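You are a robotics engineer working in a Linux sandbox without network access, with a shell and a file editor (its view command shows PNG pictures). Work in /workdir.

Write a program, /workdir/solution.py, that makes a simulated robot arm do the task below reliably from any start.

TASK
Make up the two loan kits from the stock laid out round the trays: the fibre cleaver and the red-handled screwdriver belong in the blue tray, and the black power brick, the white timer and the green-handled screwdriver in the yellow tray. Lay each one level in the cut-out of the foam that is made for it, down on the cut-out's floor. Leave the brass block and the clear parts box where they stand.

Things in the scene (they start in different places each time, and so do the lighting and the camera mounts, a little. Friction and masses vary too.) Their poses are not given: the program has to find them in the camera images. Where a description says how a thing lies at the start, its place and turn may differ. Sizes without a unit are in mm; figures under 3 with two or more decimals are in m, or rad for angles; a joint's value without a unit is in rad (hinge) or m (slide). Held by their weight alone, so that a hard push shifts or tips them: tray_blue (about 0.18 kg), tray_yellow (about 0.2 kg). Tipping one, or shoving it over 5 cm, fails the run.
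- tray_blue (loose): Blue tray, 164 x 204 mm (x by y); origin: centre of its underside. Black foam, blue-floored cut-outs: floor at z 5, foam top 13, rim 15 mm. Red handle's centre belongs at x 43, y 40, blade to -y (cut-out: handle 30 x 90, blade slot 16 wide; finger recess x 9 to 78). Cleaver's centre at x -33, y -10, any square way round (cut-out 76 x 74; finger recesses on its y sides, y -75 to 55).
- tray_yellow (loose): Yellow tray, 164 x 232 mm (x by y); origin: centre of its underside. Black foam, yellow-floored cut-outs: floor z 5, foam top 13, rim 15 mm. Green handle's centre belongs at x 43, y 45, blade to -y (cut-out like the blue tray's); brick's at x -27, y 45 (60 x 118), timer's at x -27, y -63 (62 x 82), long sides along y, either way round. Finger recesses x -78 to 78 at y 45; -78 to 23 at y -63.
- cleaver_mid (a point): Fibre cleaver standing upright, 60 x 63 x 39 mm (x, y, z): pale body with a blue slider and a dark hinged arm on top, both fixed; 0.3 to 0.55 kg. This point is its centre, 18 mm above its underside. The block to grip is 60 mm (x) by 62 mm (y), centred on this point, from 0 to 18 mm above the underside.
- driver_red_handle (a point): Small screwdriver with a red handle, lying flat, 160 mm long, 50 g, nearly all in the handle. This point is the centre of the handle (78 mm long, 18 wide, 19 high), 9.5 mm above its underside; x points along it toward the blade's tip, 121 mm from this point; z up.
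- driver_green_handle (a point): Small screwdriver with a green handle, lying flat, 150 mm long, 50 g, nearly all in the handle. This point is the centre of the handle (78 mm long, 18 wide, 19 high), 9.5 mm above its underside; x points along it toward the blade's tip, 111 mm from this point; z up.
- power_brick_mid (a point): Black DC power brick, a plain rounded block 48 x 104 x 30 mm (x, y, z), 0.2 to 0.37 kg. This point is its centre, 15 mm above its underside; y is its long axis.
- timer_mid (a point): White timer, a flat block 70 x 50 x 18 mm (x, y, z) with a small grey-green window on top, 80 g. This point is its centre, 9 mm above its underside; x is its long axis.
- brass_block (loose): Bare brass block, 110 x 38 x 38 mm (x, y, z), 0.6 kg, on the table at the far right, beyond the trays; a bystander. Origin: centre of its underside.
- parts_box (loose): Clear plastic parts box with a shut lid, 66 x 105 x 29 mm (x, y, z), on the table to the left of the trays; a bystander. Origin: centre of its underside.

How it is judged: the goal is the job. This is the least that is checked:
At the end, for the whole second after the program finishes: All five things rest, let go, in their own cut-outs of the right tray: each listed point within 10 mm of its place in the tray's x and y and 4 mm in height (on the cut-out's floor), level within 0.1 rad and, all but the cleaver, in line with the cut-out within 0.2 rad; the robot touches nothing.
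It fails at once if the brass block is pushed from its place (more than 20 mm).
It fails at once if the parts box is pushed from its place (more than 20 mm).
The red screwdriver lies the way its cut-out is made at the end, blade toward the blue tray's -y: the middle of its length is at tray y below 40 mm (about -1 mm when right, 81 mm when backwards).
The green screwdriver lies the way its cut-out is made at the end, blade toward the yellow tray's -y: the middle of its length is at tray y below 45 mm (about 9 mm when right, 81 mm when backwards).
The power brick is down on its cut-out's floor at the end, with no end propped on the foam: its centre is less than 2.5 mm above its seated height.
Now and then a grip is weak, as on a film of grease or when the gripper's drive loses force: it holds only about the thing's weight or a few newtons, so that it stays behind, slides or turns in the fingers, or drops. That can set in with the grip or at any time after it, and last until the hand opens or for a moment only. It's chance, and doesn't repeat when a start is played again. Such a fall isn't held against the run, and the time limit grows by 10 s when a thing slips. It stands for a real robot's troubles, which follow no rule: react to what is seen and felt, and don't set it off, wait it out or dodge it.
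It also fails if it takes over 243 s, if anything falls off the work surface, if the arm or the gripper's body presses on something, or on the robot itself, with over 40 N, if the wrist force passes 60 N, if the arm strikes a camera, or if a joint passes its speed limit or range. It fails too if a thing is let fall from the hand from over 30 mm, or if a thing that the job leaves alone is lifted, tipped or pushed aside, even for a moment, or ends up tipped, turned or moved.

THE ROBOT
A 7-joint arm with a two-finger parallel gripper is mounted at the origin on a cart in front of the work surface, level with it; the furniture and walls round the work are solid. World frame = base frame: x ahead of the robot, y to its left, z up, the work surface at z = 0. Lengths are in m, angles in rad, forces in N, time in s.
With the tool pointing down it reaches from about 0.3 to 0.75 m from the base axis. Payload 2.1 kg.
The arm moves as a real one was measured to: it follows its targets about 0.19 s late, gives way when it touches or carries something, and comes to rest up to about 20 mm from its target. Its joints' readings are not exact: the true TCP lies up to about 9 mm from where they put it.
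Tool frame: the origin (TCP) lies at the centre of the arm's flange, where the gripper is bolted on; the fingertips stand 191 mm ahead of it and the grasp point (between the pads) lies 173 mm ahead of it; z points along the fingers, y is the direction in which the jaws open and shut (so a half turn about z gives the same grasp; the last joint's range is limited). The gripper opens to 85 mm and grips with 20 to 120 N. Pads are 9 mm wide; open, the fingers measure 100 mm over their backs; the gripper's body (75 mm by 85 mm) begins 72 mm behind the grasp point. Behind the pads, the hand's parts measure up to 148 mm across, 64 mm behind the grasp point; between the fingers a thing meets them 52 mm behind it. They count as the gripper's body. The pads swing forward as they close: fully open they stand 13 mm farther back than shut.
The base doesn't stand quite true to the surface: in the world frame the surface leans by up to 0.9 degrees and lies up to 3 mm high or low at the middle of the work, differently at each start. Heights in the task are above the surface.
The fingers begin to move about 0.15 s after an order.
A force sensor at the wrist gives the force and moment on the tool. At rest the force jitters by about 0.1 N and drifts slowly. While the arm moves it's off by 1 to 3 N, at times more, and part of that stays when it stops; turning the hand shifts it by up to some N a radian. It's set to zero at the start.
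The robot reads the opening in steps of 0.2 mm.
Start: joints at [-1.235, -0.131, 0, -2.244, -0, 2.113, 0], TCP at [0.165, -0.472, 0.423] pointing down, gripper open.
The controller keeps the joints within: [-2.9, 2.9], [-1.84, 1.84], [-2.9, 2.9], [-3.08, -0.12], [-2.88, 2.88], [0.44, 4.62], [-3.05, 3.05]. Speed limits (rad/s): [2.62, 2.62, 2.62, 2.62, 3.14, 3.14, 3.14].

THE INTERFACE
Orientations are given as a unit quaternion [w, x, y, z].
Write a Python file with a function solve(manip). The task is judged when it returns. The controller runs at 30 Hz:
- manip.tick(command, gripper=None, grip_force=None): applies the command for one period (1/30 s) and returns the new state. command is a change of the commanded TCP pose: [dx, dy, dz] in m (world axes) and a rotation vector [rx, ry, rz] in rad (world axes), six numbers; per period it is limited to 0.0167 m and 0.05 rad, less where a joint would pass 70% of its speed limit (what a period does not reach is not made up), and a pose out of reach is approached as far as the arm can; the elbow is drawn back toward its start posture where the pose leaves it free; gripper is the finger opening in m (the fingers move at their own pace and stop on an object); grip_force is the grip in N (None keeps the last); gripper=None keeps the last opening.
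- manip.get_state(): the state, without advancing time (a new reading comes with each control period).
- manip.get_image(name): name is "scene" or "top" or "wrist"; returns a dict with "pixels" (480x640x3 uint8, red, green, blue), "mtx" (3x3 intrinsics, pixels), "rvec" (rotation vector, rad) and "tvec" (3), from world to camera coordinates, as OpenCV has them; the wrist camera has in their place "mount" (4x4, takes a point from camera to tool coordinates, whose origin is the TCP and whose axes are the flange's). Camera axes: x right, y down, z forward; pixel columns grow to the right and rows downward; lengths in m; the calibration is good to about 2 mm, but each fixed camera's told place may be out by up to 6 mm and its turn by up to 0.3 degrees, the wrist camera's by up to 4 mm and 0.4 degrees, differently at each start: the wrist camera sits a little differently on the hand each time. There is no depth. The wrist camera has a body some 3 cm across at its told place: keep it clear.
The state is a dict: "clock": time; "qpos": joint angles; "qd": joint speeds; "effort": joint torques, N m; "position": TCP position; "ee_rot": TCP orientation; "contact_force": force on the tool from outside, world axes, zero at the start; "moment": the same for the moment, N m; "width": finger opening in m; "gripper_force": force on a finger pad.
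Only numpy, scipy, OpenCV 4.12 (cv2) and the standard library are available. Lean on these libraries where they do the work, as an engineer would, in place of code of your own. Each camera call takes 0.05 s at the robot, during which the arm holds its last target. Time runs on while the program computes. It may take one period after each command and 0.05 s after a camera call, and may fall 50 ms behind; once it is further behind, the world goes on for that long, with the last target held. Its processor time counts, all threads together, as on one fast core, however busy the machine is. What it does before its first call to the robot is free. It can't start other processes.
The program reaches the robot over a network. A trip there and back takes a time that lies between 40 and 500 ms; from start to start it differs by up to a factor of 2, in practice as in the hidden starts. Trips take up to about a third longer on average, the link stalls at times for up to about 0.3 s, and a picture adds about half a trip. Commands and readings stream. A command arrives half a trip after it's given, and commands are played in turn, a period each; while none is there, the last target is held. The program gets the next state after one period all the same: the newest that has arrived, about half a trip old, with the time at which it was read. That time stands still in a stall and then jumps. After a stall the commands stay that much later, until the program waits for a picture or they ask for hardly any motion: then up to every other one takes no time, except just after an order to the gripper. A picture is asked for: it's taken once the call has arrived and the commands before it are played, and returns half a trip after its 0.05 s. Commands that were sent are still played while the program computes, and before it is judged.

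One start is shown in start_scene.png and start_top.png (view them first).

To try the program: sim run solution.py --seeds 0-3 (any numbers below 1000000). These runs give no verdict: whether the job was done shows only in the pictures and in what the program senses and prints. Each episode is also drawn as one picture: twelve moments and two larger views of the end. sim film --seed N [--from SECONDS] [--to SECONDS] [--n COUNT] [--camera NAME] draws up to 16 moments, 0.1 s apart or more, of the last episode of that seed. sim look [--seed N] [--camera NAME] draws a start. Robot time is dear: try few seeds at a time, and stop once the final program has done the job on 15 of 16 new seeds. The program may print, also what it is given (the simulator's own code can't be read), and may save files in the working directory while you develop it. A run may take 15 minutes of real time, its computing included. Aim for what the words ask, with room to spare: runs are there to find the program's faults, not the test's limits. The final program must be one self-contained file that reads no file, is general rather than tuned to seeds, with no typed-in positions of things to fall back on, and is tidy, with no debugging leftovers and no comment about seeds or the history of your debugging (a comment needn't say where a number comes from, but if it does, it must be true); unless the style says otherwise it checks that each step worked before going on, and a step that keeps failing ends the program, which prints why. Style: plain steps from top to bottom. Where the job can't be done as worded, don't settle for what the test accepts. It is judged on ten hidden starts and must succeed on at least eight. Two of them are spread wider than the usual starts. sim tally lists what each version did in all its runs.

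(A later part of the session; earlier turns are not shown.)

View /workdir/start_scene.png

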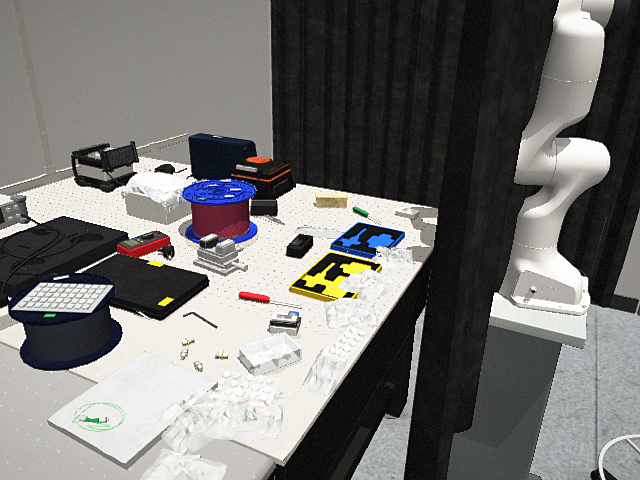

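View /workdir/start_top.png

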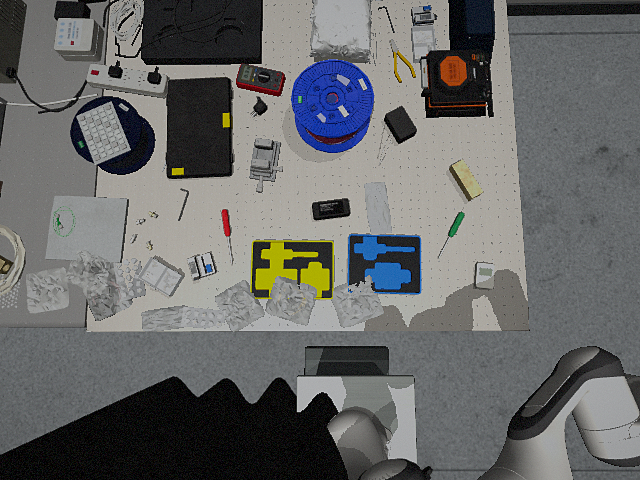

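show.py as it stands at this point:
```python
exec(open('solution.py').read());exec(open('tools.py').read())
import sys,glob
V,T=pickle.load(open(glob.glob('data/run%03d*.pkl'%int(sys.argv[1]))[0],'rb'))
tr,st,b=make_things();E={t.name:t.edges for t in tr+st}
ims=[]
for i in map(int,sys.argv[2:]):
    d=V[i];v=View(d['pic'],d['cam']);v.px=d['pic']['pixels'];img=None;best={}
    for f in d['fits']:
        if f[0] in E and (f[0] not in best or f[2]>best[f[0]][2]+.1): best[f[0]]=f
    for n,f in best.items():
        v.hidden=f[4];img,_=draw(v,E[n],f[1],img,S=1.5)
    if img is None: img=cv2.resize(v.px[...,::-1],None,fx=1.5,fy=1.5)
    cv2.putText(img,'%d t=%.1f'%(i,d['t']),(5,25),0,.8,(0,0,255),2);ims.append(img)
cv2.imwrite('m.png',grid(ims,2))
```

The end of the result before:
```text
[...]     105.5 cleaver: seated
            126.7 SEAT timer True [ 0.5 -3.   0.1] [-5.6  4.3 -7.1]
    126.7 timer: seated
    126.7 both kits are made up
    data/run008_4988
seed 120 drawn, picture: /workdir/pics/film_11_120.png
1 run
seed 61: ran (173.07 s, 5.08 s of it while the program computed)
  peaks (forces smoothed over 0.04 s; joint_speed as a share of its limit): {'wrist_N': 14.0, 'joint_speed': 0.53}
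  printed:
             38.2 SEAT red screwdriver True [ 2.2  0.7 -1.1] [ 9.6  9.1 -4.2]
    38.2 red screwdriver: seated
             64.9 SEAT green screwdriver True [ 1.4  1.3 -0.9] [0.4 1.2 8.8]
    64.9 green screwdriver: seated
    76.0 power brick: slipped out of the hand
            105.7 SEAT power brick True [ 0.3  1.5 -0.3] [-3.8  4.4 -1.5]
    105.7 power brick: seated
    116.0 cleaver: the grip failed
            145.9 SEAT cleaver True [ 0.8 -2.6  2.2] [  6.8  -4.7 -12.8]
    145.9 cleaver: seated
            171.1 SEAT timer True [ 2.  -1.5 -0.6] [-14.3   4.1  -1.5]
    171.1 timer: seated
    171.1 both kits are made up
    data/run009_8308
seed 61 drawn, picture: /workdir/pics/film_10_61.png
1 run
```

```bash
cd /workdir; awk '$1>39 && $1<80' data/run010*.log; echo; awk '$1>68 && $1<128' data/run009*.log | grep -v "fit.*tray"; echo; awk '$1>82' data/run008*.log; python3 show.py 10 7 8 9 10
```

View /workdir/m.png

```text
  39.2   fit v6 blue tray sup 0.60 [400.1 172.6   0.8] d [ 0.1 -0.3  0.3] [ 1.8 -4.6 -0.8]
  39.2   search blue tray 0.44
  39.2   fit v6 blue tray sup 0.60 [400.2 172.7   0.8] d [ 0.2 -0.2  0.1] [ 1.1 -9.3 -7.9]
  39.2   search red screwdriver 0.89
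  39.2   fit v6 red screwdriver sup 1.00 [445.9 210.3   4.9] d [-0.1 -0.4 -1. ] [0.  0.6 7.7]
  39.2   fit v6 red screwdriver sup 1.00 [446.  210.6   4.3] d [-1.6 -0.  -5.6] [0.1 8.7 8.4]
  39.2   fit v6 red screwdriver sup 1.00 [446.  210.5   4.5] d [ -3.2   0.4 -10.5] [0.2 7.1 8.3]
  39.2 SEAT red screwdriver True [ 1.   1.8 -1.8] [-14.5   0.7  -3.8]
  39.2 >> red screwdriver: seated
  43.3 move [ 688.  -200.    85.2] -0.22   left [-4.6 -4.7  2.1 -0.8 16.7 -6.8] F [-0.5  0.4  0. ] w 35.9 g 0
  44.3   search green screwdriver 0.63
  44.3   fit v7 green screwdriver sup 0.77 [ 699.9 -210.1    5.2] d [-0.1  0.3 -0.1] [-0.   0.4 -5.2]
  46.4 move [ 699.9 -210.1   34.2] -0.23 C left [ 1.8 -0.5 -2.4  1.1 -2.1 -4.3] F [-0.3  0.5  0. ] w 35.9 g 0
  48.3 move [ 699.9 -210.1    9.5] -0.23 C left [ 0.4 -0.4 -0.3 -0.3 -1.3  3.9] F [-0.2  0.4 -0.1] w 35.9 g 0
  49.5 grip 0.0 14.9 g 62 off [-0.4 -0.3 -0.7  0.1 -0.1  3.9] F [-0.   0.3 -0.3]
  51.3 move [ 699.9 -210.1   70.6] -0.23   left [-2.7  2.4  2.7 10.5  1.3 -0.5] F [-0.2  0.3 -0.6] w 14.9 g 62
  54.2 move [ 515.7 -136.1   68.2] -1.62 C left [ -0.7   1.7   0.5  -6.  -14.3   4.2] F [-0.  -0.3 -0.6] w 14.3 g 65
  55.2   fit v8 green screwdriver sup 0.85 [ 517.1 -134.3   61.4] d [-0.9 -0.  -0.9] [ -0.1  -1.3 -17.8]
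  55.2   fit v8 green screwdriver sup 0.85 [ 517.1 -134.3   61.4] d [-0.9 -0.  -0.9] [ -0.1  -1.3 -17.9]
  55.2   fit v8 green screwdriver sup 0.85 [ 517.1 -134.3   61.4] d [-0.9 -0.  -0.9] [ -0.1  -1.3 -17.9]
  55.2   fit v8 yellow tray sup 0.70 [472.7 -92.7   2.1] d [-2.1  1.2 -0.5] [0.9 2.  1.1]
  55.2   search yellow tray 0.51
  55.2   fit v8 yellow tray sup 0.74 [472.8 -92.8   2.3] d [-0.5 -0.2 -0.5] [-6.3  1.5  2.3]
  57.5 move [517.7 -50.9  68.5] -1.60   left [ -0.8   1.3   0.8  -3.7 -17.6   1.4] F [-0.1 -0.1 -0.6] w 14.3 g 65
  59.2 move [517.7 -50.9  34.5] -1.60 C left [ 3.7  0.8 -2.6  0.8  3.4  2.1] F [-0.1 -0.3 -0.6] w 14.3 g 65
  60.6 move [517.7 -50.9  32.5] -1.60 C left [ 3.6 -1.4 -1.8 -0.1  2.  -2.1] F [ 0.1 -0.1 -0.4] w 14.3 g 65
  62.0 move [517.7 -50.9  30.5] -1.60 C left [-0.2 -0.9  0.   0.2  0.2 -2.1] F [-0.3  0.  -0.5] w 14.3 g 65
  63.8 move [517.7 -50.9   7.5] -1.60 C left [ -0.8   0.5 -10.    0.5   3.3   0.5] F [-2.1  0.2  5.9] w 14.3 g 66
  63.8 PRESS above 5.0
  65.6 move [517.7 -50.9  68.5] -1.60   left [-4.6 -0.   2.6 -2.1  7.3  0.6] F [-0.  -0.1 -0.5] w 14.3 g 65
  67.5 move [ 513.7 -135.6   68.5] -1.60 C left [ 2.8  0.3 -2.7  6.5  1.1 11.4] F [-0.1 -0.1 -0.7] w 14.3 g 65
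  68.4   fit v9 green screwdriver sup 0.85 [ 510.9 -135.3   64.4] d [ 0.4 -0.1 -1.1] [-0.  -0.5  1.7]
  68.4   fit v9 green screwdriver sup 0.85 [ 510.9 -135.3   64.4] d [ 0.4 -0.1 -1.1] [-0.  -0.5  1.3]
  68.4   fit v9 green screwdriver sup 0.85 [ 510.9 -135.2   64.4] d [ 0.4 -0.1 -1. ] [-0.  -0.4  2. ]
  68.4   fit v9 yellow tray sup 0.83 [472.9 -93.    2. ] d [ 0.2 -0.2 -0.1] [-2.2  7.6  1.4]
  70.3 move [518.  -50.7  69. ] -1.60   left [-4.4  1.5  0.4  1.2  4.1  1. ] F [-0.  -0.1 -0.6] w 14.3 g 65
  71.9 move [518.  -50.7  35. ] -1.60 C left [  5.7   0.1  -1.2  -1.6 -13.1   0.6] F [-0.   0.  -0.3] w 14.3 g 65
  73.4 move [518.  -50.7  33. ] -1.60 C left [ 1.3 -0.5 -2.  -0.1  1.3 -1.2] F [ 0.  -0.1 -0.7] w 14.3 g 65
  75.3 move [518.  -50.7   8. ] -1.60 C left [ 1.1  0.3 -9.5  1.   3.2 -0.4] F [-2.  -0.   5.6] w 14.3 g 65
  75.3 PRESS above 4.5
  76.5 grip 0.036000000000000004 35.9 g 0 off [ 2.   0.3 -0.1  1.3  0.7 -0.6] F [ 0.1 -0.3 -0.1]
  78.4 move [518.  -50.7  82.9] -1.60   left [-2.4  1.3  2.2  3.8  8.3  0.8] F [-0.1 -0.1 -0.3] w 35.9 g 0
  79.3   fit v10 yellow tray sup 0.86 [474.6 -93.    2.1] d [1.6 0.1 0.1] [ 0.3  4.7 -3. ]
  79.3   search green screwdriver 0.74
  79.3   fit v10 green screwdriver sup 0.88 [516.8 -53.5   7.7] d [ 0.3  0.2 -0.2] [  0.   -0.3 -20.1]
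  79.3   fit v10 green screwdriver sup 0.88 [516.8 -53.4   7.9] d [-1.1  0.7 -4. ] [  0.3  -3.1 -20.4]
  79.3   fit v10 green screwdriver sup 0.88 [516.8 -53.3   8.1] d [-2.7  1.3 -8.8] [  0.2  -4.3 -20.6]
  79.3 SEAT green screwdriver False [ 3.6 -2.8  1.6] [  -21.5    23.2 -3120.9]

  69.0 move [616.   -0.   83.3] 1.33   left [-1.8 -3.4  1.5  1.3 10.1  5.5] F [-6.9 -2.3 -0.1] w 35.9 g 0
  70.0   search power brick 0.74
  70.0   fit v10 power brick sup 0.99 [620.9  -1.3   2.6] d [ 0.3 -0.4 -0.9] [7.2 1.4 5. ]
  71.8 move [620.9  -1.3  42.6] 1.35 C left [ 0.8 -1.  -0.6 -1.2 -4.3  8.1] F [-7.  -2.4  0.1] w 66.0 g 0
  73.7 move [620.9  -1.3   4. ] 1.35 C left [ 1.3  0.6  0.3  2.5 -3.2  0.7] F [-6.9 -2.4 -0.2] w 66.0 g 0
  74.7 grip 0.0 45.8 g 64 off [-0.1  0.6 -0.6  2.7  0.6 -1.6] F [-7.9 -2.1  2. ]
  76.0 >> power brick: slipped out of the hand
  77.4 grip 0.066 66.0 g 0 off [ -3.2   1.3   1.5   8.4   5.3 -14. ] F [-7.  -2.5 -0.3]
  79.1 move [620.9  -1.3  83.4] 1.35   left [ -4.6   1.    2.5   7.4   5.  -14.7] F [-7.  -2.4 -0.4] w 66.0 g 0
  80.8 move [632.7  37.1 133.5] 1.35   left [ -4.5   1.9   2.7   0.1   4.3 -16. ] F [-6.9 -2.9 -0.1] w 85.0 g 0
  81.8   search power brick 0.74
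  81.8   fit v11 power brick sup 0.99 [619.3  -2.7   3.5] d [-0.7 -0.2  0.1] [1.1 1.7 7.5]
  81.8   fit v11 power brick sup 0.99 [617.9  -3.4   4.4] d [-1.2  0.9 -3. ] [47.8 39.7  6.2]
  81.8   fit v11 power brick sup 0.99 [617.9  -3.4   4.5] d [-0.6  0.7 -7.9] [47.6 39.9  6.2]
  84.0 move [619.3  -2.7  83.4] 1.35   left [-3.6  0.9  0.2  4.6 -3.6 -4.5] F [-6.9 -2.3 -0.1] w 85.0 g 0
  84.9   search power brick 0.76
  84.9   fit v12 power brick sup 0.97 [618.7  -1.3   2.2] d [ 0.1 -0.8 -1.2] [ 1.   2.5 11.8]
  84.9   fit v12 power brick sup 0.99 [617.3  -1.5   2.8] d [ 0.8  0.2 -4.6] [48.5 15.5  9.5]
  84.9   fit v12 power brick sup 0.99 [617.3  -1.6   2.9] d [ 2.3 -0.1 -9.5] [47.8 17.1  9.5]
  86.7 move [618.7  -1.3  42.2] 1.35 C left [ 0.7  2.6  0.8  5.8 -0.2 -0.5] F [-6.9 -2.3 -0.3] w 66.0 g 0
  88.6 move [618.7  -1.3   3.6] 1.35 C left [ 1.9  1.4 -1.   5.8  0.3 -2.9] F [-7.1 -2.5 -0.1] w 66.0 g 0
  89.6 grip 0.0 45.8 g 64 off [ 0.8  1.2 -1.9  5.7  3.6 -3.1] F [-7.6 -2.3  0.5]
  91.5 move [618.7  -1.3  52.8] 1.35   left [ 0.5  0.9  5.7  4.4  2.2 -2.6] F [-6.9 -2.3 -3.3] w 45.8 g 64
  94.5 move [375.5 196.3  51.3] 1.70 C left [  0.3   0.1  -0.7   3.9 -15.4  -9.9] F [-6.5 -3.6 -3.3] w 45.6 g 62
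  95.5   fit v13 power brick sup 0.91 [374.1 197.5  49.3] d [0.4 1.  0.7] [20.3 25.3 -3.1]
  95.5   fit v13 power brick sup 0.91 [374.1 197.4  49.4] d [0.3 1.  0.8] [20.1 25.9 -2.8]
  95.5   fit v13 power brick sup 0.91 [374.1 197.5  49.4] d [0.3 1.  0.8] [20.6 25.8 -3. ]
  95.5   search yellow tray 0.33
  97.2 move [375.6 198.2  29.2] 1.70 C left [ 2.8  1.2 -2.6 -1.   2.2  7.9] F [-6.9 -3.5 -3.1] w 45.6 g 62
  98.6 move [375.6 198.2  27.2] 1.70 C left [ 2.7  1.6 -1.3 -0.5  2.5  3.6] F [-6.9 -3.4 -3.2] w 45.6 g 62
 100.1 move [375.6 198.2  25.2] 1.70 C left [-0.   0.2 -0.1  0.6  0.7 -0.8] F [-7.  -3.7 -3. ] w 45.6 g 62
 101.8 move [375.6 198.2   2.2] 1.70 C left [-0.3  0.3 -6.7 -0.5  2.6 -0.4] F [-8.3 -4.3  1.8] w 45.6 g 63
 101.8 PRESS above 1.7
 102.8 grip 0.066 66.0 g 0 off [-2.9 -0.9 -4.9 -3.   8.2 -0.5] F [-6.9 -3.7 -0.4]
 104.8 move [375.6 198.2  79.6] 1.70   left [-6.6 -1.9 -1.5 -2.6 14.9 -0.8] F [-6.8 -3.6 -0.5] w 66.0 g 0
 105.7   search yellow tray 0.41
 105.7   search power brick 0.65
 105.7   fit v14 power brick sup 0.84 [376.2 199.7   4.4] d [-0.4  0.4 -0.3] [ 2.9  3.6 22.1]
 105.7   fit v14 power brick sup 0.86 [376.3 200.2   3.8] d [-2.3  0.9 -4.8] [ 7.7 19.7 24.1]
 105.7   fit v14 power brick sup 0.86 [376.3 200.2   3.9] d [-4.   1.4 -9.8] [ 7.7 19.  24.1]
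 105.7 SEAT power brick True [ 0.3  1.5 -0.3] [-3.8  4.4 -1.5]
 105.7 >> power brick: seated
 110.0 move [ 536.  -286.    81.4] 0.50   left [ -6.6  -7.9  -1.  -15.2  23.6  -3.4] F [-6.2  0.2 -0.1] w 66.0 g 0
 111.0   search cleaver 0.74
 111.0   fit v15 cleaver sup 0.92 [ 539.7 -291.8    2.2] d [-0.6  0.5  0.8] [ -0.    1.9 -18.5]
 112.9 move [ 539.7 -291.8   51.2] 0.48 C left [  3.4   1.7  -2.2  11.6 -11.   -5.6] F [-5.8  0.7 -0.2] w 80.0 g 0
 115.1 move [ 539.7 -291.8    0.8] 0.48 C left [ 1.4 -1.3 -0.2 -1.6 -0.4 -4.1] F [-5.8  0.5 -0.2] w 80.0 g 0
 116.0 grip 0.0 80.0 g 0 off [ 1.  -1.7 -0.1 -4.6  1.8 -3.1] F [-5.9  0.5 -0.2]
 116.0 >> cleaver: the grip failed
 116.9 grip 0.08 58.7 g 70 off [-0.9 -0.8 -1.6 -4.3  7.2 -2.1] F [-6.5  1.   2.2]
 118.9 move [ 539.7 -291.8   81.5] 0.48   left [-4.4 -0.4  1.8 -2.7  9.7 -1.5] F [-5.7  0.7 -0.4] w 80.0 g 0
 120.8 move [ 575.2 -273.3  131.5] 0.48   left [-4.5  1.3  2.7 -7.4 10.9 -0.5] F [-5.8  0.5 -0.3] w 85.0 g 0
 121.8   search cleaver 0.78
 121.8   fit v16 cleaver sup 1.00 [ 539.9 -292.7    2. ] d [-0.3 -0.9  0.5] [ -1.6   1.4 -17. ]
 121.8   fit v16 cleaver sup 0.96 [ 539.4 -293.1    2. ] d [-0.4 -1.3 -3.5] [ -7.   20.9 -14.7]
 121.8   fit v16 cleaver sup 0.96 [ 539.4 -293.1    2.2] d [ 0.2 -1.6 -8.3] [ -6.4  19.8 -14.6]
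 123.8 move [ 539.9 -292.7   81.5] 0.48   left [-3.8 -1.  -1.4 -7.8  2.9 10.7] F [-5.7  0.6 -0.2] w 85.0 g 0
 124.6   search cleaver 0.77
 124.6   fit v17 cleaver sup 0.93 [ 539.5 -291.4    2.4] d [-0.4  0.1  0.9] [ -0.6   2.2 -15.2]
 124.6   fit v17 cleaver sup 0.95 [ 538.9 -291.6    2.5] d [ 0.2 -0.3 -2.9] [ -0.3  19.2 -14.6]
 124.6   fit v17 cleaver sup 0.95 [ 538.8 -291.7    2.6] d [ 1.6 -0.7 -7.9] [  0.1  20.6 -14.7]
 126.4 move [ 539.5 -291.4   51.4] 0.48 C left [-0.2  0.6  2.6  0.5 -1.4  0.8] F [-5.9  0.6  0. ] w 80.0 g 0

  82.5   fit v12 yellow tray sup 0.80 [ 467.  -165.2    4. ] d [-0.1 -1.1  0.1] [ 0.1 -1.5 -0.4]
  82.5   search power brick 0.75
  82.5   fit v12 power brick sup 0.81 [ 441.7 -119.5    9.6] d [ 1.6 -0.8  1.4] [ -7.7  -2.7 -11. ]
  82.5   fit v12 power brick sup 0.84 [ 441.5 -119.8    9.6] d [ 0.6 -0.6 -2.6] [-20.5 -28.1 -11. ]
  82.5   fit v12 power brick sup 0.84 [ 441.5 -119.8    9.7] d [-1.  -0.1 -7.5] [-20.2 -28.4 -10.8]
  82.5 SEAT power brick True [-0.4  1.2  1.4] [ -9.8   7.1 -15.8]
  82.5 >> power brick: seated
  85.9 move [714.   -8.   81.8] -0.27   left [-5.8  4.5 -2.  14.4 20.8 -4.2] F [-1.  -0.1  0.1] w 66.0 g 0
  86.6   search cleaver 0.78
  86.6   fit v13 cleaver sup 0.95 [720.3  -5.5   3.1] d [-1.  -0.8  1.4] [ -2.8   1.8 -16.5]
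  88.3 move [720.3  -5.5  52.1] -0.29 C left [ 1.2 -0.4  0.  -0.5 -5.7  0.1] F [-0.9 -0.3 -0.1] w 80.0 g 0
  90.3 move [720.3  -5.5   1.7] -0.29 C left [ 1.1 -0.7  0.  -6.8 -3.1 -0.7] F [-0.7 -0.   0.2] w 80.0 g 0
  91.4 grip 0.0 61.3 g 15 off [-0.  -0.6 -0.9 -5.9 -0.5 -3.3] F [-0.4  0.2  0.2]
  93.0 move [720.3  -5.5  48.3] -0.29   left [-1.4 -0.3  9.8 -2.9 -1.1 -8.5] F [-0.8 -0.  -3.4] w 58.6 g 70
  95.6 move [472.9  80.9  49.1] 0.06 C left [ -0.9   1.7  -2.4   0.8 -15.2  18.7] F [-0.9 -0.2 -3.5] w 58.6 g 70
  96.3   fit v14 cleaver sup 0.81 [473.3  80.8  50.6] d [-0.6  0.8 -1.5] [-9.1  2.1 -2.3]
  96.3   fit v14 cleaver sup 0.81 [473.2  80.8  50.6] d [-0.6  0.8 -1.5] [-9.1  2.5 -2.3]
  96.3   fit v14 cleaver sup 0.81 [473.4  80.8  50.5] d [-0.5  0.8 -1.6] [-9.5  0.6 -2. ]
  96.3   fit v14 blue tray sup 0.64 [430.7  88.6   1.2] d [-1.7  0.1 -0.3] [-4.  -1.6  1.2]
  96.3   search blue tray 0.44
  96.3   fit v14 blue tray sup 0.63 [430.7  88.6   1.2] d [-0.2  0.  -0. ] [ -4.8  -1.  -11. ]
  98.5 move [398.8  76.1  50.3] 0.06   left [  0.3   2.2  -4.1   7.  -16.4  14.1] F [-0.9 -0.3 -3.4] w 58.6 g 70
 100.2 move [398.8  76.1  29.3] 0.06 C left [ 2.9  0.5 -1.8 -0.9  3.8 -0.2] F [-1.1 -0.2 -3.3] w 58.6 g 70
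 102.2 move [398.8  76.1   2.3] 0.06 C left [ 1.   0.1 -7.9 -3.6  7.5  0.8] F [-2.1 -0.5  1.8] w 58.6 g 70
 102.2 PRESS above 2.9
 103.1 grip 0.08 80.0 g 0 off [-1.3 -0.2 -7.1 -4.3 12.2  1. ] F [-0.9 -0.3  0.1]
 104.9 move [398.8  76.1  81.4] 0.06   left [-5.   0.4 -4.  -0.  19.1  1.4] F [-1.  -0.5  0.1] w 80.0 g 0
 105.5   fit v15 blue tray sup 0.53 [430.5  90.    1.3] d [-0.1  1.4  0.2] [ 0.5 -2.4 -3.3]
 105.5   search blue tray 0.43
 105.5   fit v15 blue tray sup 0.53 [430.5  89.9   1.4] d [-0.2 -0.3  0.2] [ -0.1  -2.6 -14. ]
 105.5   search cleaver 0.80
 105.5   fit v15 cleaver sup 0.93 [398.5  74.8   8.3] d [-1.   0.3  2. ] [ -1.4  -0.7 -23.3]
 105.5   fit v15 cleaver sup 0.93 [398.4  74.8   8.7] d [ 0.2 -0.1 -1.7] [ -1.3  -2.8 -23.7]
 105.5   fit v15 cleaver sup 0.93 [398.4  74.8   8.8] d [ 1.7 -0.6 -6.6] [ -0.9  -3.  -23.7]
 105.5 SEAT cleaver True [ 0.2 -3.6  1.8] [3.9 1.4 1.2]
 105.5 >> cleaver: seated
 110.0 move [ 562.  -370.    85.5] -0.48   left [ -4.9  -4.4  -2.5 -11.8  24.1 -18.4] F [-1.  -0.1  0.3] w 80.0 g 0
 110.7   search timer 0.60
 110.7   fit v16 timer sup 0.85 [ 566.4 -368.4    2.9] d [ 1.9 -0.5 -2.6] [  0.4   0.2 -16.4]
 112.6 move [ 566.4 -368.4   30.9] -0.50 C left [  3.7   0.8  -1.2  15.5 -16.   19.1] F [-0.8  0.2 -0. ] w 68.0 g 0
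 114.3 move [ 566.4 -368.4    4. ] -0.50 C left [-1.4 -0.8 -1.  -3.8  2.6 12.7] F [-0.4 -0.   0. ] w 68.0 g 0
 115.2 grip 0.0 47.0 g 65 off [-2.8 -0.5 -1.8 -4.8  6.3 13.3] F [-0.7  0.3 -0.1]
 116.8 move [ 566.4 -368.4   54.5] -0.50   left [-4.9  0.5  2.5 -3.4  9.   9. ] F [-0.3  0.  -0.7] w 47.0 g 65
 119.4 move [ 439.2 -230.    56.1] -1.58 C left [ -0.8   0.2   0.2 -15.1  -9.4  -1.8] F [ 0.4 -0.2 -0.7] w 47.0 g 65
 120.0   fit v17 timer sup 0.91 [ 440.  -228.3   55.9] d [ 0.5 -0.1  2.8] [-5.9 -2.2 12.5]
 120.0   fit v17 timer sup 0.91 [ 440.  -228.3   55.9] d [ 0.5 -0.1  2.8] [-6.7 -1.8 11.8]
 120.0   fit v17 timer sup 0.91 [ 440.  -228.3   55.9] d [ 0.5 -0.1  2.8] [-6.5 -2.1 12.2]
 120.0   fit v17 yellow tray sup 0.88 [ 463.5 -165.1    2.8] d [-3.5  0.1 -1.3] [ 2.4 -1.4 -0.7]
 121.4 move [ 435.8 -229.4   30.8] -1.60 C left [ 2.7 -0.8 -2.7  2.5  1.4  0.3] F [ 0.2 -0.4 -0.5] w 47.0 g 65
 123.2 move [ 435.8 -229.4    3.8] -1.60 C left [ 2.5 -0.6 -5.6  4.1  4.1 -1.5] F [-0.3  0.   2.1] w 47.0 g 65
 123.2 PRESS above 0.6
 124.1 grip 0.068 68.0 g 0 off [ 3.  -1.  -3.   3.2  2.5 -3.4] F [ 0.4 -0.4  0.1]
 125.9 move [ 435.8 -229.4   84.3] -1.60   left [-1.  -0.   0.9  6.7  7.8 -8.4] F [ 0.6 -0.3  0.2] w 68.0 g 0
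 126.7   fit v18 yellow tray sup 0.85 [ 463.2 -165.8    2.9] d [-0.3 -0.7  0.1] [ 1.4 -2.  -0.4]
 126.7   search timer 0.79
 126.7   fit v18 timer sup 1.00 [ 432.4 -228.8    8.8] d [ 0.7  0.4 -0.5] [-0.2 -1.6 11.2]
 126.7   fit v18 timer sup 1.00 [ 432.4 -228.9    9. ] d [ 2.1  0.  -4.3] [ -1.5 -15.8  11.3]
 126.7   fit v18 timer sup 1.00 [ 432.4 -229.     8.9] d [ 3.8 -0.5 -9.4] [  0.2 -18.5  12.1]
 126.7 SEAT timer True [ 0.5 -3.   0.1] [-5.6  4.3 -7.1]
 126.7 >> timer: seated
 126.7 >> both kits are made up
```

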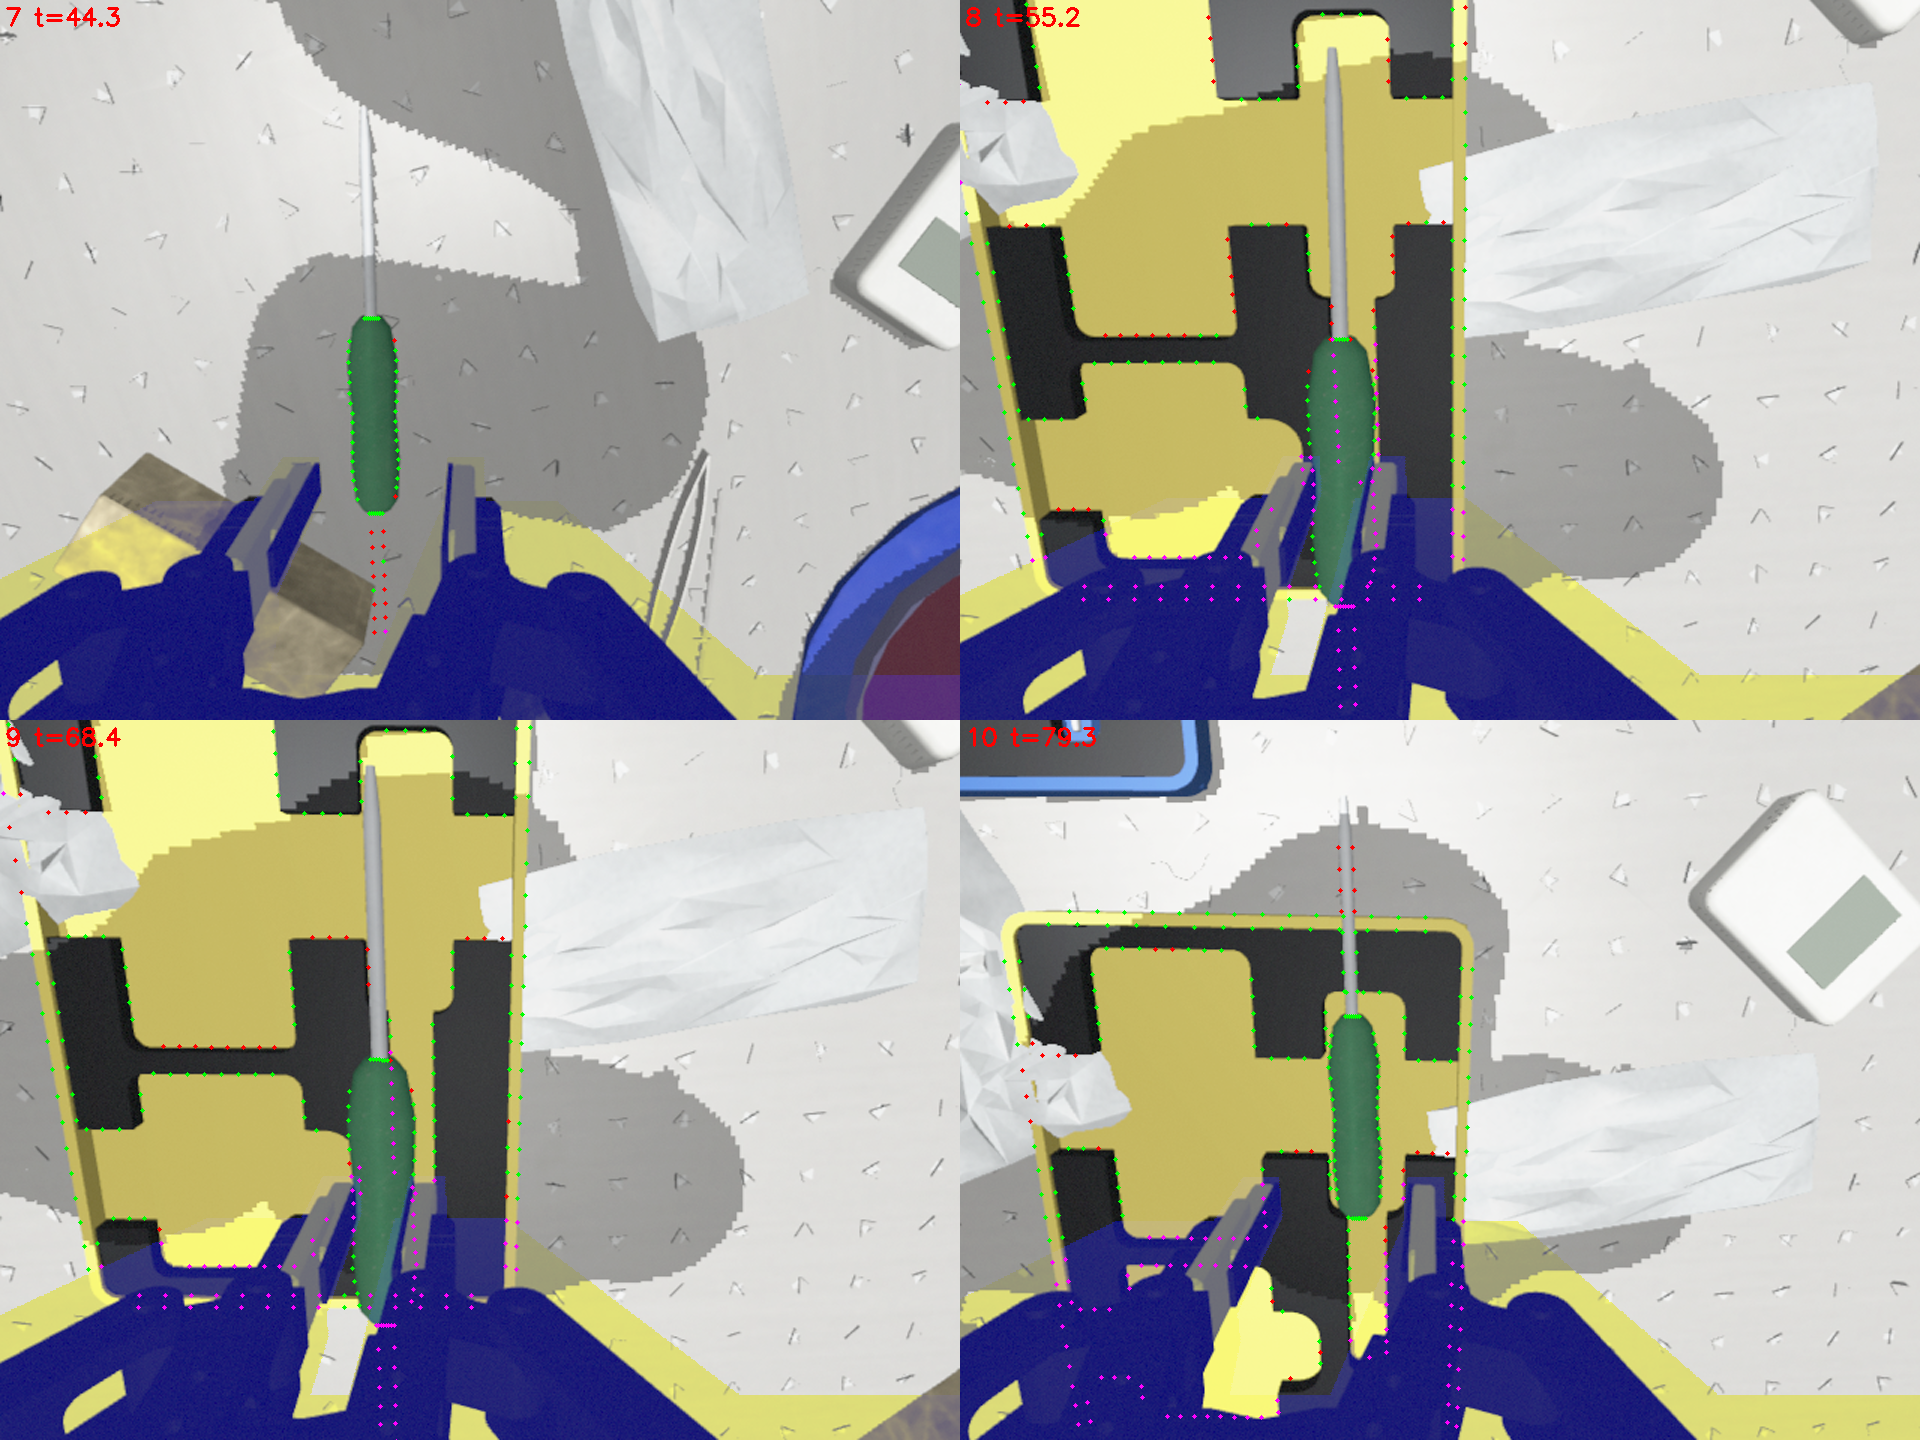

